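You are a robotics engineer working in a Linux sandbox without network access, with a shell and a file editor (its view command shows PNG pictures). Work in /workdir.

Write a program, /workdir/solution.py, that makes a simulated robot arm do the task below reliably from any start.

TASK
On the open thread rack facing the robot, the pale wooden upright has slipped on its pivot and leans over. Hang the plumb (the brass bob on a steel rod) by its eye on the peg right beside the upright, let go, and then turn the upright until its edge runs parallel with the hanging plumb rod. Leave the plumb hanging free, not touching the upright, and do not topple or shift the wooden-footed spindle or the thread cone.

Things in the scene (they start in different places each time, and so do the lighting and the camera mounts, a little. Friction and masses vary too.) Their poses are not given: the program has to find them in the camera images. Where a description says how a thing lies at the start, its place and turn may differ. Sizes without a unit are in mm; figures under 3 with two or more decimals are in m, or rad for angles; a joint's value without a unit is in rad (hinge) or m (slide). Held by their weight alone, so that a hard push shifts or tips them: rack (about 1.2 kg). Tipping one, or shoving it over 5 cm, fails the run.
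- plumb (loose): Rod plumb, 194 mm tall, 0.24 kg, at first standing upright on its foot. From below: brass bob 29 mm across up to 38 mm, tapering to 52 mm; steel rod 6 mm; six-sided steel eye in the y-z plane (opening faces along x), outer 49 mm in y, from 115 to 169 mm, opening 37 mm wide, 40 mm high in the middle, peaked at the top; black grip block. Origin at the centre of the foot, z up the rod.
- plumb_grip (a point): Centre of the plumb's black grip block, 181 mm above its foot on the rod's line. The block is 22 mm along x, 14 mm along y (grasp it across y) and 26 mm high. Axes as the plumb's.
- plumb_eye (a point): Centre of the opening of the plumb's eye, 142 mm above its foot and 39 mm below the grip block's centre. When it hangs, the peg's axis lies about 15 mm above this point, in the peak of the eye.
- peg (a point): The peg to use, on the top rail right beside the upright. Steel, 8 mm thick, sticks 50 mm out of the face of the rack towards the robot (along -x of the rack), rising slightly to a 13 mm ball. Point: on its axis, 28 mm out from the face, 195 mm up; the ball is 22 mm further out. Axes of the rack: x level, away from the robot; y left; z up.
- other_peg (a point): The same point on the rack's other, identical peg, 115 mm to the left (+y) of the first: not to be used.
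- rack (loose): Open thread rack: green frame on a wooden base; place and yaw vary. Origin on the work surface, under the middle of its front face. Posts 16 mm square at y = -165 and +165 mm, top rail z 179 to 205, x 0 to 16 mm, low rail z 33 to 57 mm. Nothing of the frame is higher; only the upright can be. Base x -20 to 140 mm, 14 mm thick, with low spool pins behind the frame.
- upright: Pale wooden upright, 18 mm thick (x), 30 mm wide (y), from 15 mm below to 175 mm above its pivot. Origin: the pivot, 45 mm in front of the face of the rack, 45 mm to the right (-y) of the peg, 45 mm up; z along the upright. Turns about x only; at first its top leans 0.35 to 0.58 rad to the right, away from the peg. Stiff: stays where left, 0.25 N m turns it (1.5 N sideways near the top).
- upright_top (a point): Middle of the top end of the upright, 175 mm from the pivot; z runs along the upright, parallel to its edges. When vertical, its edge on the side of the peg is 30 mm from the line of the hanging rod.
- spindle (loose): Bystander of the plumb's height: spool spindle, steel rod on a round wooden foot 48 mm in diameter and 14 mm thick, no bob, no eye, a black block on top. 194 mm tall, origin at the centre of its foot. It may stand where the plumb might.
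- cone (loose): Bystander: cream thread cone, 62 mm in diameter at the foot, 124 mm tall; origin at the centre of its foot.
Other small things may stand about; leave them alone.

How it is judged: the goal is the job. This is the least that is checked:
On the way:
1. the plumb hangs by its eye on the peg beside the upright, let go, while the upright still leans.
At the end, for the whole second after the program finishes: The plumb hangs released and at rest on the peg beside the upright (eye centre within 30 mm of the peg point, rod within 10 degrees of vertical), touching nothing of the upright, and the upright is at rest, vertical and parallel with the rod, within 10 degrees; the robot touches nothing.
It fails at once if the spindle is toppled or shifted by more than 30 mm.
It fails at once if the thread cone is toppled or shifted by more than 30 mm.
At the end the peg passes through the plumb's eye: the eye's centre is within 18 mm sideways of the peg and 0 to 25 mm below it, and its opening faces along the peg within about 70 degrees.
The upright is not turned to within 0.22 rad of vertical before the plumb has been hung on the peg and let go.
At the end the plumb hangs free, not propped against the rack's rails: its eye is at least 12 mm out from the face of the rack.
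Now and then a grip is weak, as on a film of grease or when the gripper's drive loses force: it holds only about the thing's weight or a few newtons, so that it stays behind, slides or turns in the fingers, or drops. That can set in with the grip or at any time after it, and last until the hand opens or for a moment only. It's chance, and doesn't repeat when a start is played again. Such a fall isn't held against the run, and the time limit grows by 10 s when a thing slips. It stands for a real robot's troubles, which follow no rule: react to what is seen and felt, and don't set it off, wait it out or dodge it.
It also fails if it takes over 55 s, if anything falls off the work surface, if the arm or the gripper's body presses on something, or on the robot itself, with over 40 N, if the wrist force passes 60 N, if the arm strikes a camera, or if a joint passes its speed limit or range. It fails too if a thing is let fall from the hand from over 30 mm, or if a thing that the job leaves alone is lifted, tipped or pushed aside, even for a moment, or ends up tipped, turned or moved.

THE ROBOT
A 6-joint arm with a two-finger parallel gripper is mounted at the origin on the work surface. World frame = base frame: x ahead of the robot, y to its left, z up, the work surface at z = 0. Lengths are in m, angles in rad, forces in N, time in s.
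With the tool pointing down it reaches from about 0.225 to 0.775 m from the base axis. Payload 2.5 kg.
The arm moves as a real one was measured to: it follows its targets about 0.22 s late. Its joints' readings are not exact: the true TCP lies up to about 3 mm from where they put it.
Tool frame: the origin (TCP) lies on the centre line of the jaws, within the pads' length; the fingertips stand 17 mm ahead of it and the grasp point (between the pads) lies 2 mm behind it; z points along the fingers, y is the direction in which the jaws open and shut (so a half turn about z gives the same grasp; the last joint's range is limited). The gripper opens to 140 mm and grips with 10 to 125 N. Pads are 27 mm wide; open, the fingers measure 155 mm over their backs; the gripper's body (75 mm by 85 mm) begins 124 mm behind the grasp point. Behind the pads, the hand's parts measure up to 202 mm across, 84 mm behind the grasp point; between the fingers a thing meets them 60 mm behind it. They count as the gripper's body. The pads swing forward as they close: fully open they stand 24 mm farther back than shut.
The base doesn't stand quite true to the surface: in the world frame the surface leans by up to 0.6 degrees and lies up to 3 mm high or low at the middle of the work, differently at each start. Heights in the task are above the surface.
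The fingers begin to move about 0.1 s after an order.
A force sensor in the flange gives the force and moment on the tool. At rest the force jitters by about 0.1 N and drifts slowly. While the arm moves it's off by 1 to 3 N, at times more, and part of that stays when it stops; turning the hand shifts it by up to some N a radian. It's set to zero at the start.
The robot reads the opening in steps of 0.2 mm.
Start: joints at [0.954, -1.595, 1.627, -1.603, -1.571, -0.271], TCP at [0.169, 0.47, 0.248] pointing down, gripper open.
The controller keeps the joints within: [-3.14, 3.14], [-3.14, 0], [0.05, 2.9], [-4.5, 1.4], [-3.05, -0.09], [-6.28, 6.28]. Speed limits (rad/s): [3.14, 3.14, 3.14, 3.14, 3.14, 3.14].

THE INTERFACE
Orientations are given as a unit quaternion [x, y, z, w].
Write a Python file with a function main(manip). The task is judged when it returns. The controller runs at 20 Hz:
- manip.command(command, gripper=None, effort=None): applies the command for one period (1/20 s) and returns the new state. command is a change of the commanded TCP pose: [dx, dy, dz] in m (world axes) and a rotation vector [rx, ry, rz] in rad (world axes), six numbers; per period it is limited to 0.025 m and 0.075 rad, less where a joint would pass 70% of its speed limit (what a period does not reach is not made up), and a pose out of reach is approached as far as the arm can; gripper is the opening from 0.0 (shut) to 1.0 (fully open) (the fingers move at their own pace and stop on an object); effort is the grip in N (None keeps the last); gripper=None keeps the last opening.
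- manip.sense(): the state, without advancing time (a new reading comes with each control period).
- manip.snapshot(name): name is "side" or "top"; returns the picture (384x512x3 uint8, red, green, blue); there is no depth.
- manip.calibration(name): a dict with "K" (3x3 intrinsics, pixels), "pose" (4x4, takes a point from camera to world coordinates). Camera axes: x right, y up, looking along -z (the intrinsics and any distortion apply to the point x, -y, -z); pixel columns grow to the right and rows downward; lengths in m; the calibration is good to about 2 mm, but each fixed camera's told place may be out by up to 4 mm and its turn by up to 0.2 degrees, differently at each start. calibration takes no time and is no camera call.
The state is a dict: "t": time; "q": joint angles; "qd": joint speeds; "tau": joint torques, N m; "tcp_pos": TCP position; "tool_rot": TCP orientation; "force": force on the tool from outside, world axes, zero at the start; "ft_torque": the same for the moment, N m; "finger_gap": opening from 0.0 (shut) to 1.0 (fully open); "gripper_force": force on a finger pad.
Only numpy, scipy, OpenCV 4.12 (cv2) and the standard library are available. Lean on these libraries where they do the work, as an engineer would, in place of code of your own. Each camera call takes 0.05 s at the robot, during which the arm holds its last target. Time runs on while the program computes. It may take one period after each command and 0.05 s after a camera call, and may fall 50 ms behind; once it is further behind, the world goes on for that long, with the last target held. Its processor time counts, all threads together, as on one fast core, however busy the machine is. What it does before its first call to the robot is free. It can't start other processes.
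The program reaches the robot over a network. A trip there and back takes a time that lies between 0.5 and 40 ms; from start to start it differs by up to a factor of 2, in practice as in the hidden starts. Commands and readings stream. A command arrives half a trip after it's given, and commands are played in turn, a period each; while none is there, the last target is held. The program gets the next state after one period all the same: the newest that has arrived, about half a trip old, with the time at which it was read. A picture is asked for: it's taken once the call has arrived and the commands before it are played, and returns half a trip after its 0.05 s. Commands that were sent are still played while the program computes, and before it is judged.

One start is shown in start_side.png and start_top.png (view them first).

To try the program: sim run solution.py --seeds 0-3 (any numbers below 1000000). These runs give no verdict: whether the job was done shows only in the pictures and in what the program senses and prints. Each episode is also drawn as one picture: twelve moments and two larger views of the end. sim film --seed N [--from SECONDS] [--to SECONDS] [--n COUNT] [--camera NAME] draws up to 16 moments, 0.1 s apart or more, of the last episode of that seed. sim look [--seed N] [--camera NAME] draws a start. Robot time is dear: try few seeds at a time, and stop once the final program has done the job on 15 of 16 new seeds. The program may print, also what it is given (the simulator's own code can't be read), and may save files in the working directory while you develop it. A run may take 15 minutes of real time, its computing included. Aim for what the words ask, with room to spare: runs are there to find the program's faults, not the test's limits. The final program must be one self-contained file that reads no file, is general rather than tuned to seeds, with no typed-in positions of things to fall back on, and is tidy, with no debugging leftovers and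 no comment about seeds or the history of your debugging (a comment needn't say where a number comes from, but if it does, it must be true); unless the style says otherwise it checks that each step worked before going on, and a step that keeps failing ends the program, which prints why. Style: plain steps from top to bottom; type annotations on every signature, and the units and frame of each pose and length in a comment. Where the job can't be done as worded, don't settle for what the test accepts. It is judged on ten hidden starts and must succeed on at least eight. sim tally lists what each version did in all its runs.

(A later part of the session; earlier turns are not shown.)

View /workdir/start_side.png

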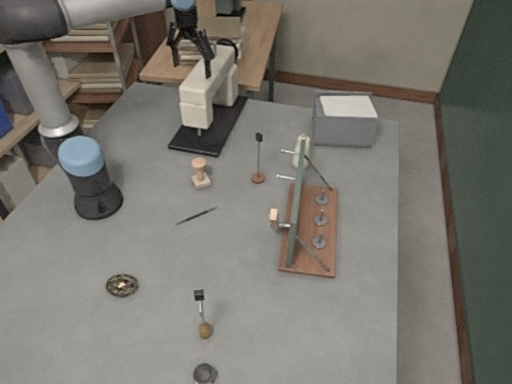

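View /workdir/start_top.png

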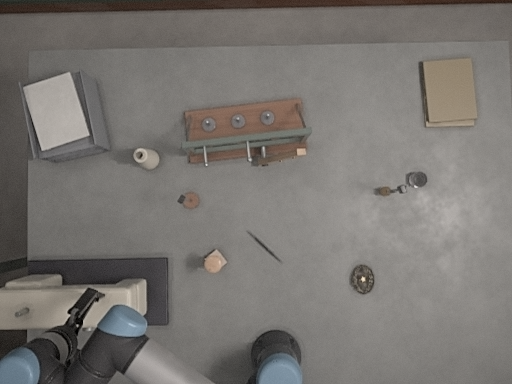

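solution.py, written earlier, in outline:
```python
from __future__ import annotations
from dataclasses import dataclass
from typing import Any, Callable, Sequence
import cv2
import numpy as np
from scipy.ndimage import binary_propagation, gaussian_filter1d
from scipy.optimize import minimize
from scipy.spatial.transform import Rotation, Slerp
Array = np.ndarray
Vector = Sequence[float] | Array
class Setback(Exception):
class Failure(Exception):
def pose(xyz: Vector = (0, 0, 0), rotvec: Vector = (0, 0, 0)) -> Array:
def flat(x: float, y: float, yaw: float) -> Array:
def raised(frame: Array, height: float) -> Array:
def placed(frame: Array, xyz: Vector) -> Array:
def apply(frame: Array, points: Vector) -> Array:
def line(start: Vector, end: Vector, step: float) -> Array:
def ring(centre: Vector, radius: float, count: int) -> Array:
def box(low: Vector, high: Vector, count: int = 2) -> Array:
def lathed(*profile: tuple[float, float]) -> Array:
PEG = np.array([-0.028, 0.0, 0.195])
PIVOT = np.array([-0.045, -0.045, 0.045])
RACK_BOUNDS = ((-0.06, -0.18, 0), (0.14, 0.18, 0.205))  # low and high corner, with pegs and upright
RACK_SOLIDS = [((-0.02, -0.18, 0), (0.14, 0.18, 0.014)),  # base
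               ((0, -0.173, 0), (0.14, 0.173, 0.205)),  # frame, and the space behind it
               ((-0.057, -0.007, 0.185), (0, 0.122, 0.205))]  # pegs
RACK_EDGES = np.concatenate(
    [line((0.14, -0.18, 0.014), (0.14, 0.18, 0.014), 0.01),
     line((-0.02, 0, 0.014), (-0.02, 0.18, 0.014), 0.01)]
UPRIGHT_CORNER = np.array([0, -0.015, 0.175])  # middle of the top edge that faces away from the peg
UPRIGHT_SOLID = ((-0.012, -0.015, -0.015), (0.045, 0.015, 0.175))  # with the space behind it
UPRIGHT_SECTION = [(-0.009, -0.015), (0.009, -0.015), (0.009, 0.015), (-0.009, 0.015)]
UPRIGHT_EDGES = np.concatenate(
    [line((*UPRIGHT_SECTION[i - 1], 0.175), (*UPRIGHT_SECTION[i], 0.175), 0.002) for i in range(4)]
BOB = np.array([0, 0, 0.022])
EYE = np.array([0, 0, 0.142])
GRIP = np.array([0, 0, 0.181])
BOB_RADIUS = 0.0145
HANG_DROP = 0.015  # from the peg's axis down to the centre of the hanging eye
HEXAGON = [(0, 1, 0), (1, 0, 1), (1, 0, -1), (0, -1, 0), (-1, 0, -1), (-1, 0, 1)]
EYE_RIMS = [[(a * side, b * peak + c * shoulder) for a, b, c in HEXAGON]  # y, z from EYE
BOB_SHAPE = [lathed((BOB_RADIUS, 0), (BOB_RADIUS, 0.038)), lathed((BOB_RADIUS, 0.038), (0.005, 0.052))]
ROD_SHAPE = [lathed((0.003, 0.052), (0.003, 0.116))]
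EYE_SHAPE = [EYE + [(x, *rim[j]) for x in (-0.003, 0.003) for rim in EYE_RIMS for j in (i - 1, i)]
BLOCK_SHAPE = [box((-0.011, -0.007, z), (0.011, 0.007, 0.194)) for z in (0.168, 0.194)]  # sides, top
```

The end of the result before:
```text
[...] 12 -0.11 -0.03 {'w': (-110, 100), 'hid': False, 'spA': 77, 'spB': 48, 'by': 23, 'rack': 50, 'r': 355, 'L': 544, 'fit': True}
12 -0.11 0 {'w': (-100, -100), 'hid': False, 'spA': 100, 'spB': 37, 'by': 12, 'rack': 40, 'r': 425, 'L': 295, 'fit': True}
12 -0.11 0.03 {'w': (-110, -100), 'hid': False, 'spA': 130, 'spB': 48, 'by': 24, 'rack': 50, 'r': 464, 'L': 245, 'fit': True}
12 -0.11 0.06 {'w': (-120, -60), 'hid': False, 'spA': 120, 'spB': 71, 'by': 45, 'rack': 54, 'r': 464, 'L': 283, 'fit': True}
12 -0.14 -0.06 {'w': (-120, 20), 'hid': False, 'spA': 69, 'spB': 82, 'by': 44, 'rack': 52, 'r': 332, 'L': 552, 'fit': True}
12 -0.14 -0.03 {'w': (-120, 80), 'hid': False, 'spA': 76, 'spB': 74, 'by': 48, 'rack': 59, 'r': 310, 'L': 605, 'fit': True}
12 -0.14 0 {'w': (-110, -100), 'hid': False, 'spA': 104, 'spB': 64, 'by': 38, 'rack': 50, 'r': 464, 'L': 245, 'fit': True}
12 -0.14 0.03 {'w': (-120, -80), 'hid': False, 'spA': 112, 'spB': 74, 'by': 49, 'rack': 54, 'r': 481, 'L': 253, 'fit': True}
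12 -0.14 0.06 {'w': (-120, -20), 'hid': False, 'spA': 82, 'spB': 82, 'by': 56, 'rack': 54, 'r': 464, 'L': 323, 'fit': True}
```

```bash
cd /workdir && python3 -c "import solution" && awk 'length>110' solution.py; grep -niE "DEV|seed" solution.py; cat endm.py; sim run solution.py --seeds 103,29 2>&1 | tail -30
```

```text
import cv2,sys,numpy as np,glob,os
T=[]
for s in sys.argv[1:]:
    f=max(glob.glob(f"pics/film_*_{s}.png"),key=os.path.getmtime);im=cv2.imread(f)[675:]
    a=np.hstack([im[60:380,110:510],im[110:430,740:1060]]);a=cv2.resize(a,None,fx=1.35,fy=1.35,interpolation=cv2.INTER_CUBIC);cv2.putText(a,s,(5,25),0,.9,(0,255,255),2);T.append(a)
if len(T)%2:T.append(T[0]*0)
cv2.imwrite("pics/o.png",np.vstack([np.hstack(T[r:r+2]) for r in range(0,len(T),2)]))
seed 103: ran (27.08 s, 1.9 s of it while the program computed)
  peaks (forces smoothed over 0.04 s; joint_speed as a share of its limit): {'wrist_N': 4.49, 'joint_speed': 0.42}
  printed:
    Done: the plumb hangs, and the upright leans by 0.0 degrees
seed 29: ran (28.77 s, 1.84 s of it while the program computed)
  peaks (forces smoothed over 0.04 s; joint_speed as a share of its limit): {'wrist_N': 7.61, 'joint_speed': 0.42}
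  printed:
    Done: the plumb hangs, and the upright leans by 0.9 degrees
seed 29 drawn, picture: /workdir/pics/film_109_29.png
seed 103 drawn, picture: /workdir/pics/film_109_103.png
2 run
```

View /workdir/pics/film_109_103.png

View /workdir/pics/film_109_29.png

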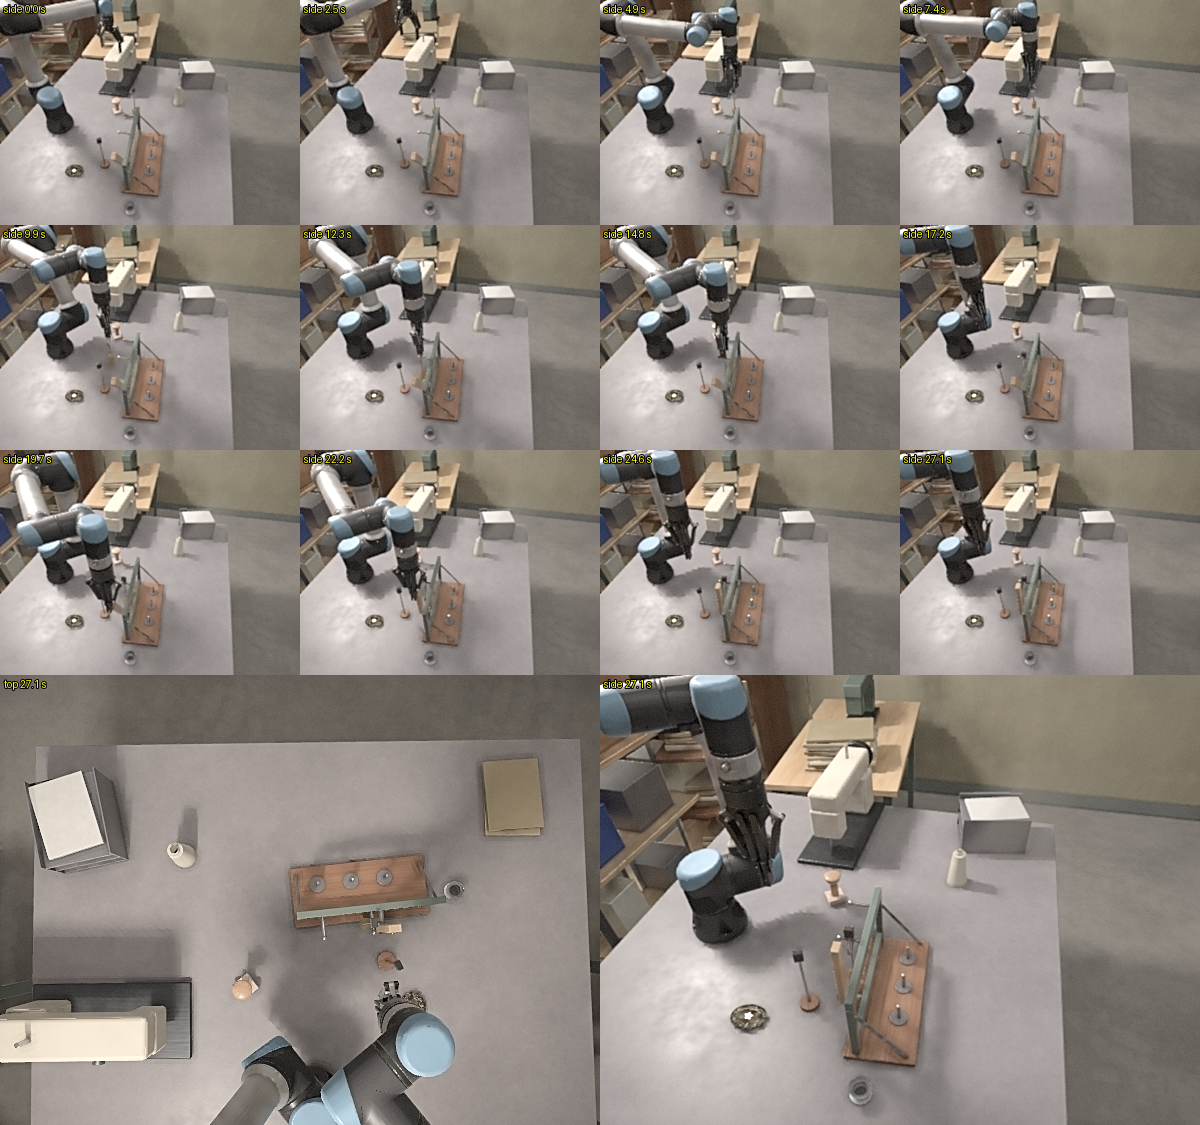

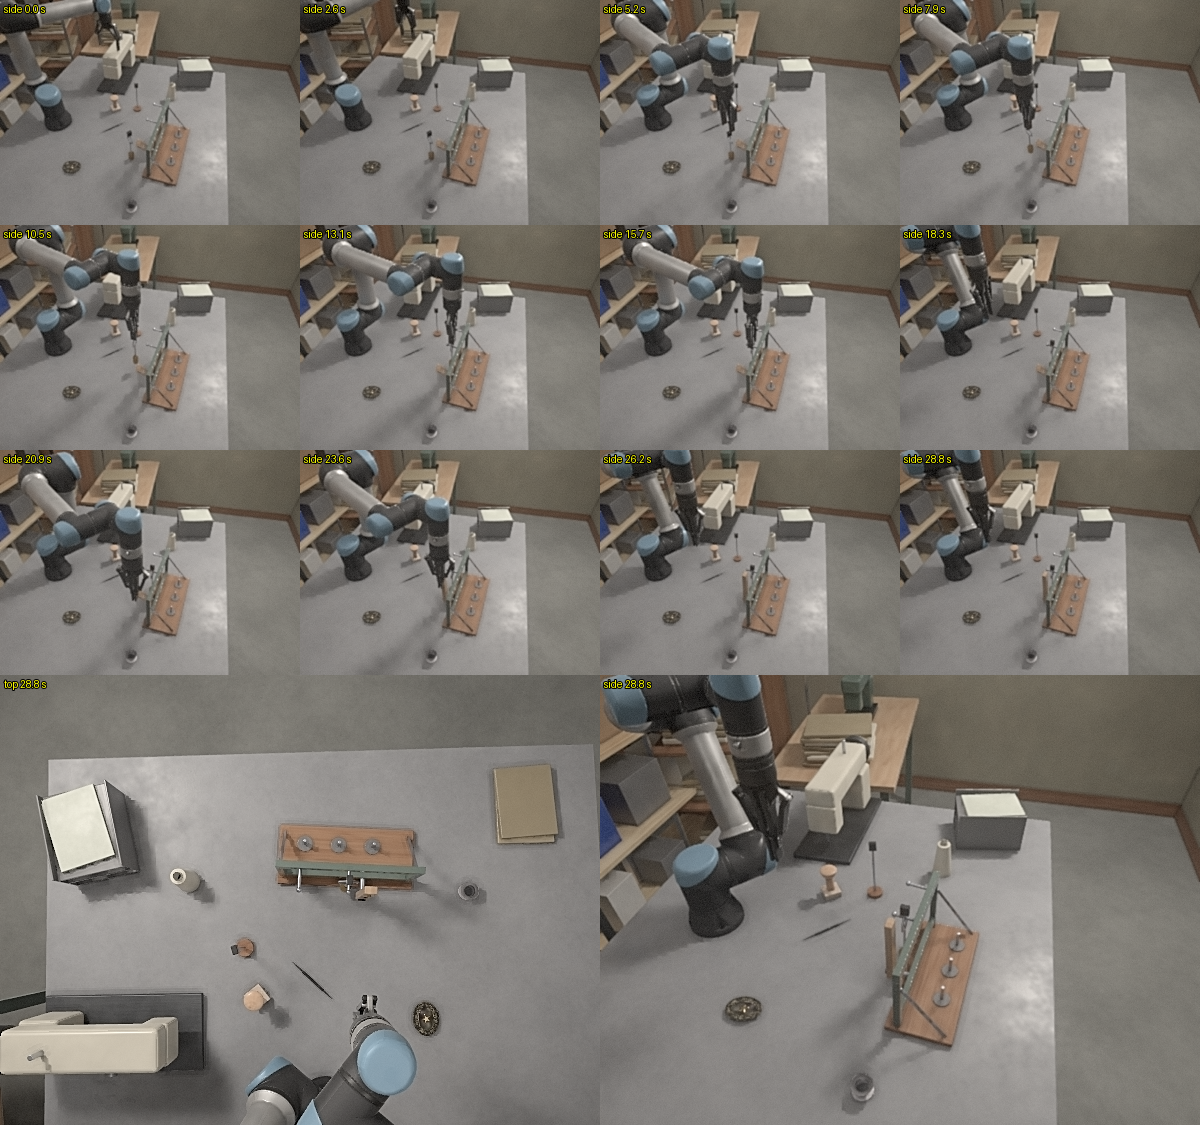

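```bash
cd /workdir && md5sum solution.py && sim run solution.py --seeds 200-205 2>&1 | tee logs/final_a.txt | grep -v drawn; python3 endm.py 200 201 202 203 204 205
```

```text
aec563da80615de46248aad6144c957d  solution.py
seed 200: ran (34.58 s, 2.32 s of it while the program computed)
  peaks (forces smoothed over 0.04 s; joint_speed as a share of its limit): {'wrist_N': 5.27, 'joint_speed': 0.44}
  printed:
    Done: the plumb hangs, and the upright leans by 0.0 degrees
seed 201: ran (28.81 s, 1.65 s of it while the program computed)
  peaks (forces smoothed over 0.04 s; joint_speed as a share of its limit): {'wrist_N': 10.16, 'joint_speed': 0.49}
  printed:
    Done: the plumb hangs, and the upright leans by 0.6 degrees
seed 202: ran (36.88 s, 2.35 s of it while the program computed)
  peaks (forces smoothed over 0.04 s; joint_speed as a share of its limit): {'wrist_N': 4.58, 'joint_speed': 0.36}
  printed:
    Done: the plumb hangs, and the upright leans by 0.0 degrees
seed 203: ran (28.68 s, 1.86 s of it while the program computed)
  peaks (forces smoothed over 0.04 s; joint_speed as a share of its limit): {'wrist_N': 4.74, 'joint_speed': 0.42}
  printed:
    Done: the plumb hangs, and the upright leans by 0.9 degrees
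seed 204: ran (34.78 s, 2.22 s of it while the program computed)
  peaks (forces smoothed over 0.04 s; joint_speed as a share of its limit): {'wrist_N': 5.25, 'joint_speed': 0.57}
  printed:
    Done: the plumb hangs, and the upright leans by 0.0 degrees
seed 205: ran (43.59 s, 3.03 s of it while the program computed)
  peaks (forces smoothed over 0.04 s; joint_speed as a share of its limit): {'wrist_N': 4.75, 'joint_speed': 0.54}
  printed:
    7.0 s: the plumb slipped out of the fingers
    Done: the plumb hangs, and the upright leans by 0.0 degrees
6 run
```

View /workdir/pics/o.png

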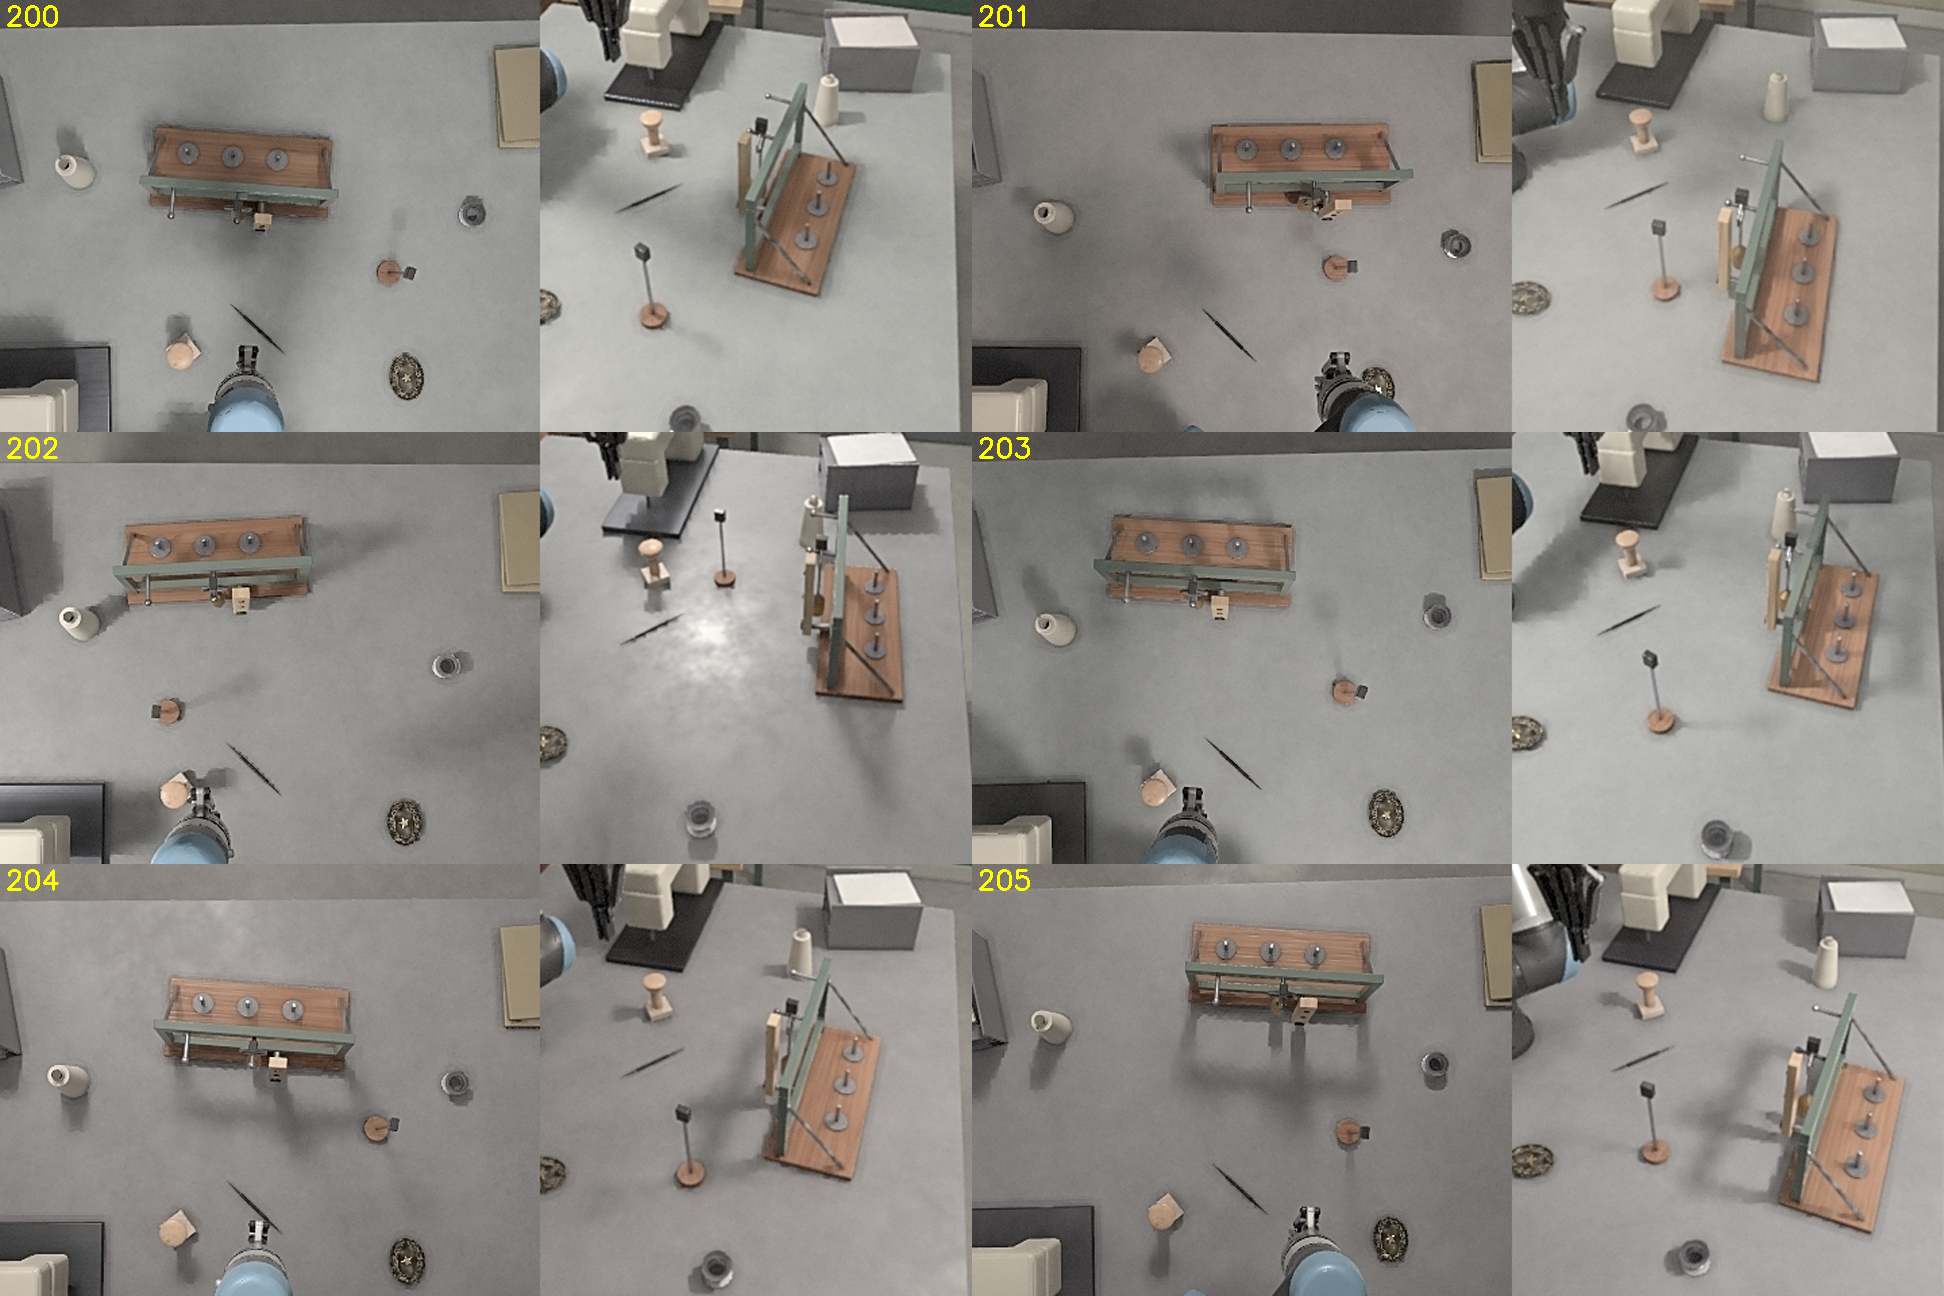

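```bash
cd /workdir && sim run solution.py --seeds 206-210 2>&1 | tee logs/final_b.txt | grep -v drawn; python3 endm.py 206 207 208 209 210
```

```text
seed 206: ran (27.8 s, 1.8 s of it while the program computed)
  peaks (forces smoothed over 0.04 s; joint_speed as a share of its limit): {'wrist_N': 5.37, 'joint_speed': 0.43}
  printed:
    Done: the plumb hangs, and the upright leans by 1.1 degrees
seed 207: ran (34.78 s, 2.21 s of it while the program computed)
  peaks (forces smoothed over 0.04 s; joint_speed as a share of its limit): {'wrist_N': 4.95, 'joint_speed': 0.58}
  printed:
    Done: the plumb hangs, and the upright leans by 0.3 degrees
seed 208: ran (28.82 s, 1.88 s of it while the program computed)
  peaks (forces smoothed over 0.04 s; joint_speed as a share of its limit): {'wrist_N': 6.71, 'joint_speed': 0.57}
  printed:
    Done: the plumb hangs, and the upright leans by 1.1 degrees
seed 209: ran (35.61 s, 2.28 s of it while the program computed)
  peaks (forces smoothed over 0.04 s; joint_speed as a share of its limit): {'wrist_N': 5.75, 'joint_speed': 0.37}
  printed:
    Done: the plumb hangs, and the upright leans by 0.0 degrees
seed 210: ran (35.65 s, 2.2 s of it while the program computed)
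  peaks (forces smoothed over 0.04 s; joint_speed as a share of its limit): {'wrist_N': 4.41, 'joint_speed': 0.43}
  printed:
    Done: the plumb hangs, and the upright leans by 0.0 degrees
5 run
```

View /workdir/pics/o.png

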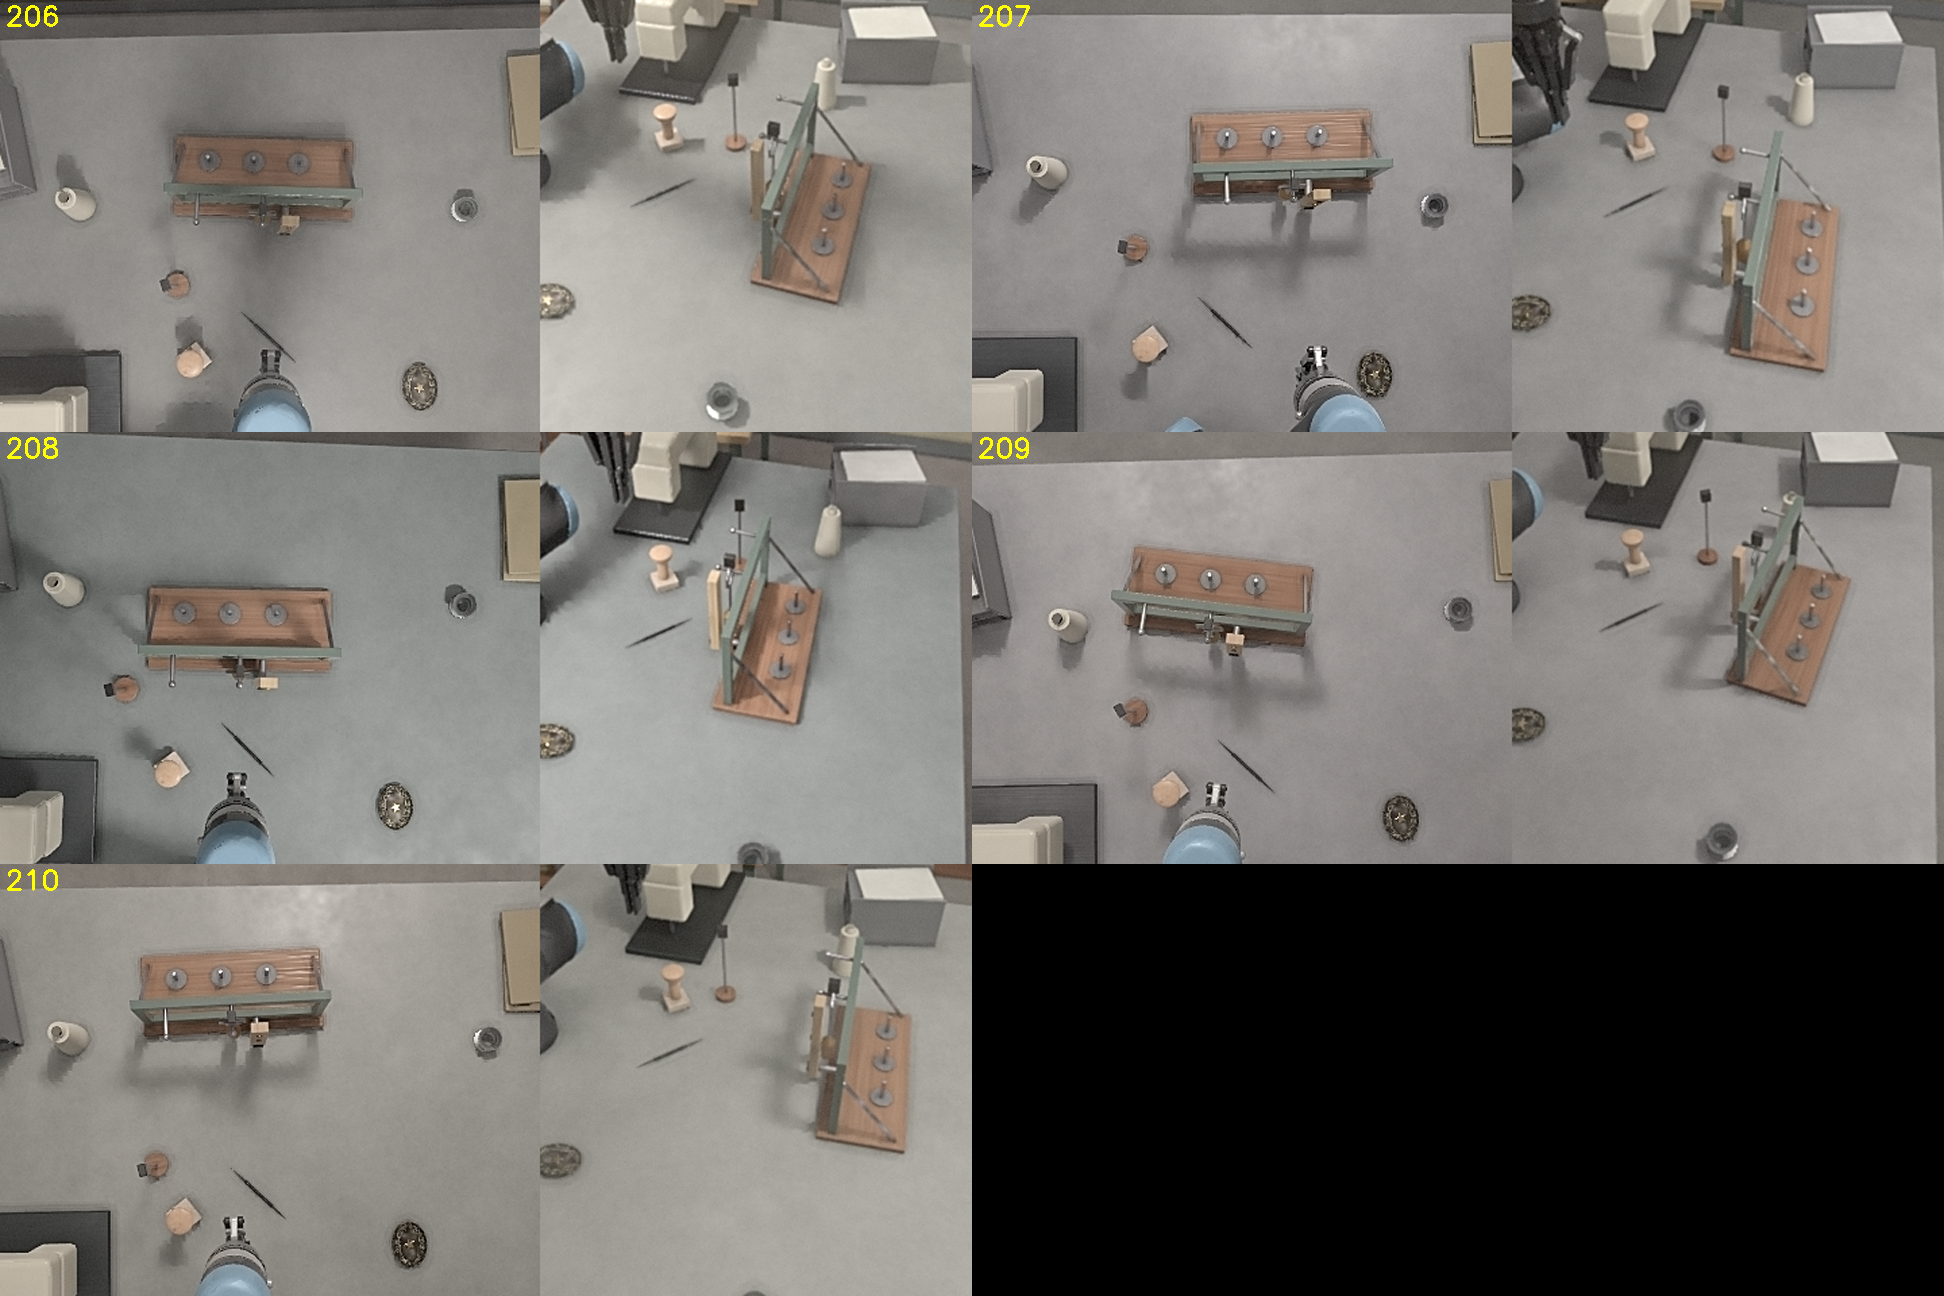

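```bash
cd /workdir && sim run solution.py --seeds 211-215 2>&1 | tee logs/final_c.txt | grep -v drawn; python3 endm.py 211 212 213 214 215
```

```text
seed 211: ran (35.91 s, 2.23 s of it while the program computed)
  peaks (forces smoothed over 0.04 s; joint_speed as a share of its limit): {'wrist_N': 5.07, 'joint_speed': 0.47}
  printed:
    Done: the plumb hangs, and the upright leans by 0.0 degrees
seed 212: ran (35.89 s, 2.26 s of it while the program computed)
  peaks (forces smoothed over 0.04 s; joint_speed as a share of its limit): {'wrist_N': 6.41, 'joint_speed': 0.56}
  printed:
    Done: the plumb hangs, and the upright leans by 0.0 degrees
seed 213: ran (28.61 s, 1.71 s of it while the program computed)
  peaks (forces smoothed over 0.04 s; joint_speed as a share of its limit): {'wrist_N': 8.81, 'joint_speed': 0.43}
  printed:
    Done: the plumb hangs, and the upright leans by 0.6 degrees
seed 214: ran (35.94 s, 2.23 s of it while the program computed)
  peaks (forces smoothed over 0.04 s; joint_speed as a share of its limit): {'wrist_N': 4.85, 'joint_speed': 0.39}
  printed:
    Done: the plumb hangs, and the upright leans by 0.0 degrees
seed 215: ran (27.41 s, 1.74 s of it while the program computed)
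  peaks (forces smoothed over 0.04 s; joint_speed as a share of its limit): {'wrist_N': 8.16, 'joint_speed': 0.41}
  printed:
    Done: the plumb hangs, and the upright leans by 0.9 degrees
5 run
```

View /workdir/pics/o.png

```bash
cd /workdir && sim tally | tail -40; md5sum solution.py; ls pics | grep _205; sim film --seed 205 --from 5.5 --to 9 --n 12 --camera side
```

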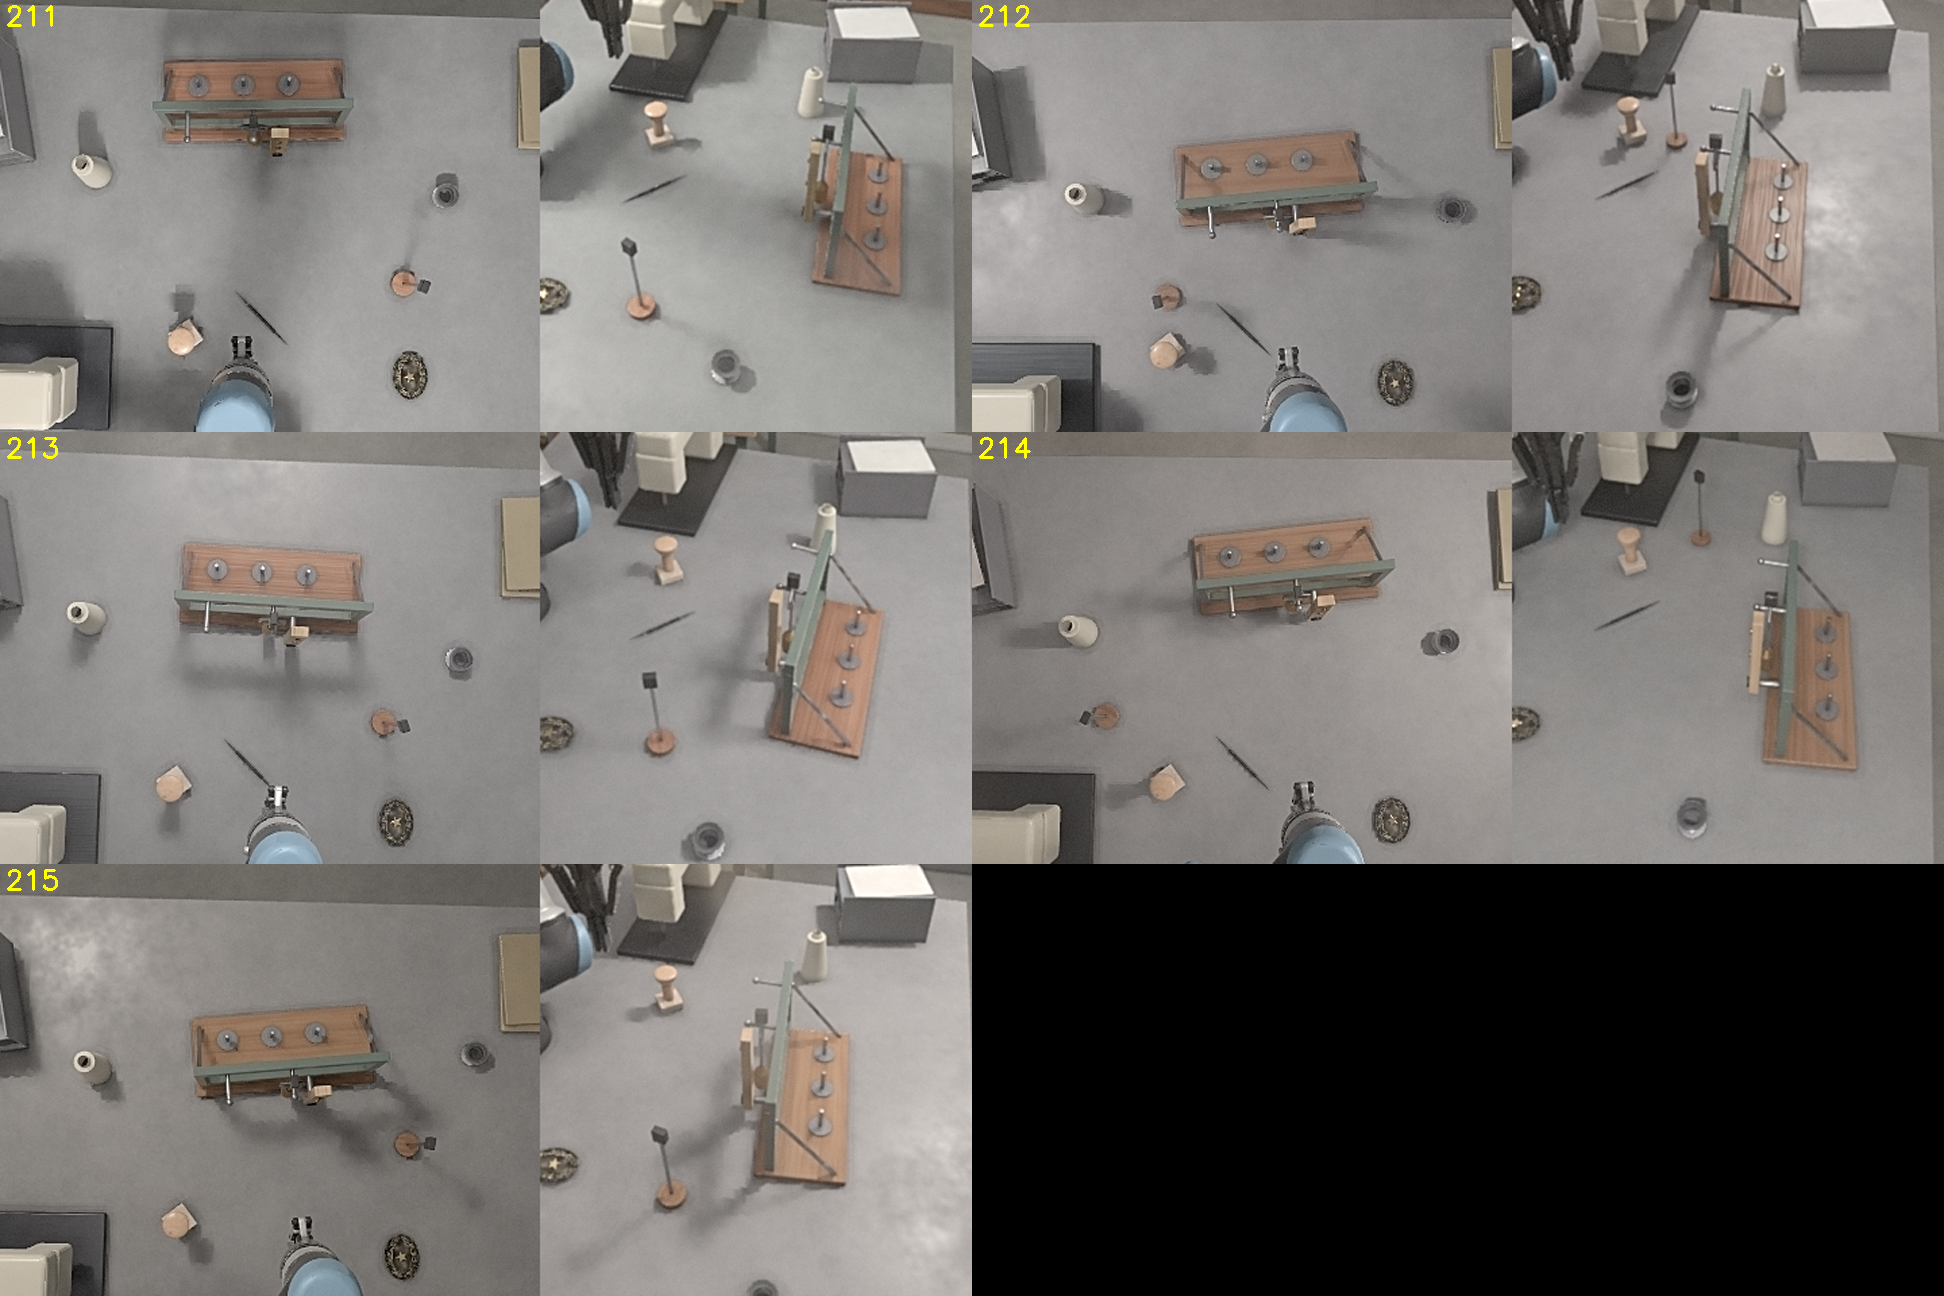

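```text
versions 1-1: 2 runs
version 2, grab.py: 70 runs, on seeds 0-63,100-105; peak wrist force 0 N, highest fall 0 mm, largest shift of a thing to be left alone 0 mm
version 3, dev1.py: 4 runs, on seeds 0-1; peak wrist force 63 N, highest fall 0 mm, largest shift of a thing to be left alone 0 mm
version 4, dev.py: 11 runs, on seeds 0-10; peak wrist force 29 N, highest fall 0 mm, largest shift of a thing to be left alone 0 mm
version 5, dev_fall.py: 2 runs, on seeds 0,3; peak wrist force 17 N, highest fall 2 mm, largest shift of a thing to be left alone 0 mm
version 6, dev_fall.py: 3 runs, on seeds 2-4; peak wrist force 18 N, highest fall 9 mm, largest shift of a thing to be left alone 51 mm
version 7, dev_fall.py: 2 runs, on seeds 3,9; peak wrist force 22 N, highest fall 3 mm, largest shift of a thing to be left alone 0 mm
version 8, dev_miss.py: 2 runs, on seeds 12,20; peak wrist force 22 N, highest fall 0 mm, largest shift of a thing to be left alone 0 mm
version 9, dev_rest.py: 3 runs, on seeds 14,16,22; peak wrist force 8 N, highest fall 0 mm, largest shift of a thing to be left alone 0 mm
version 10, dev_fall.py: 1 runs, on seeds 9; peak wrist force 14 N, highest fall 0 mm, largest shift of a thing to be left alone 0 mm
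version 11, solution.py: 6 runs, on seeds 100-105; peak wrist force 17 N, highest fall 0 mm, largest shift of a thing to be left alone 0 mm
version 12, dev.py: 1 runs, on seeds 100; peak wrist force 17 N, highest fall 0 mm, largest shift of a thing to be left alone 0 mm
version 13, solution.py as it stands: 18 runs, on seeds 29,103,200-215; peak wrist force 10 N, highest fall 0 mm, largest shift of a thing to be left alone 0 mm
aec563da80615de46248aad6144c957d  solution.py
film_115_205.png
picture: /workdir/pics/part_6_205.png
```

View /workdir/pics/part_6_205.png

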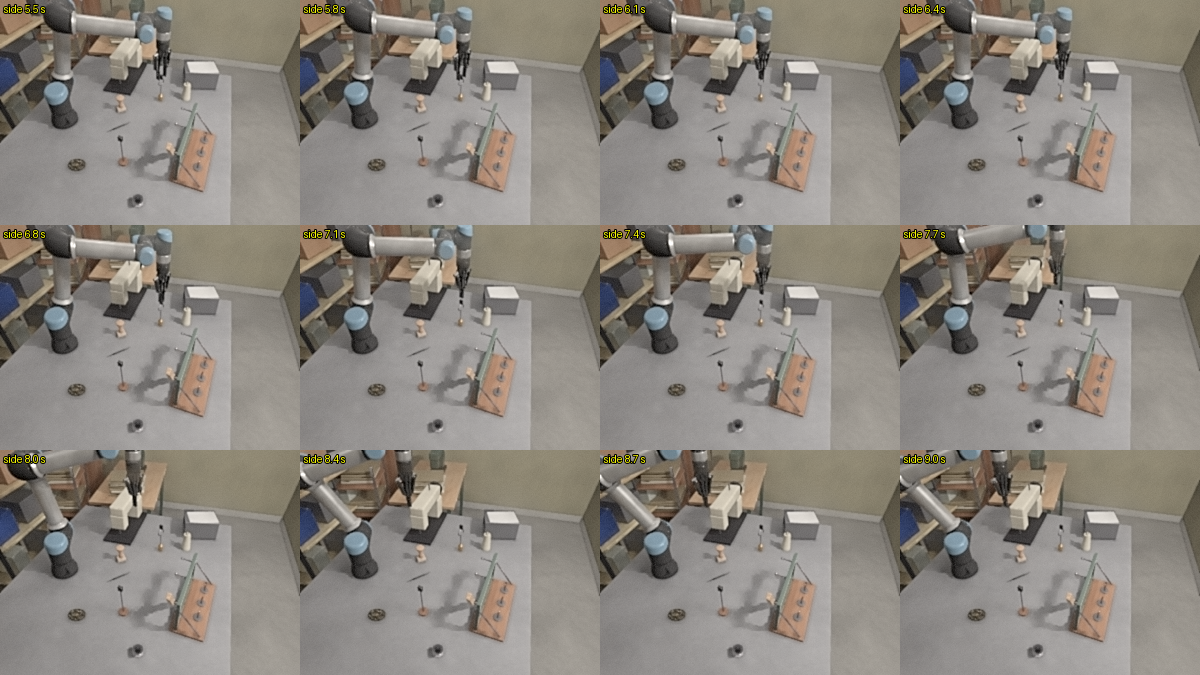

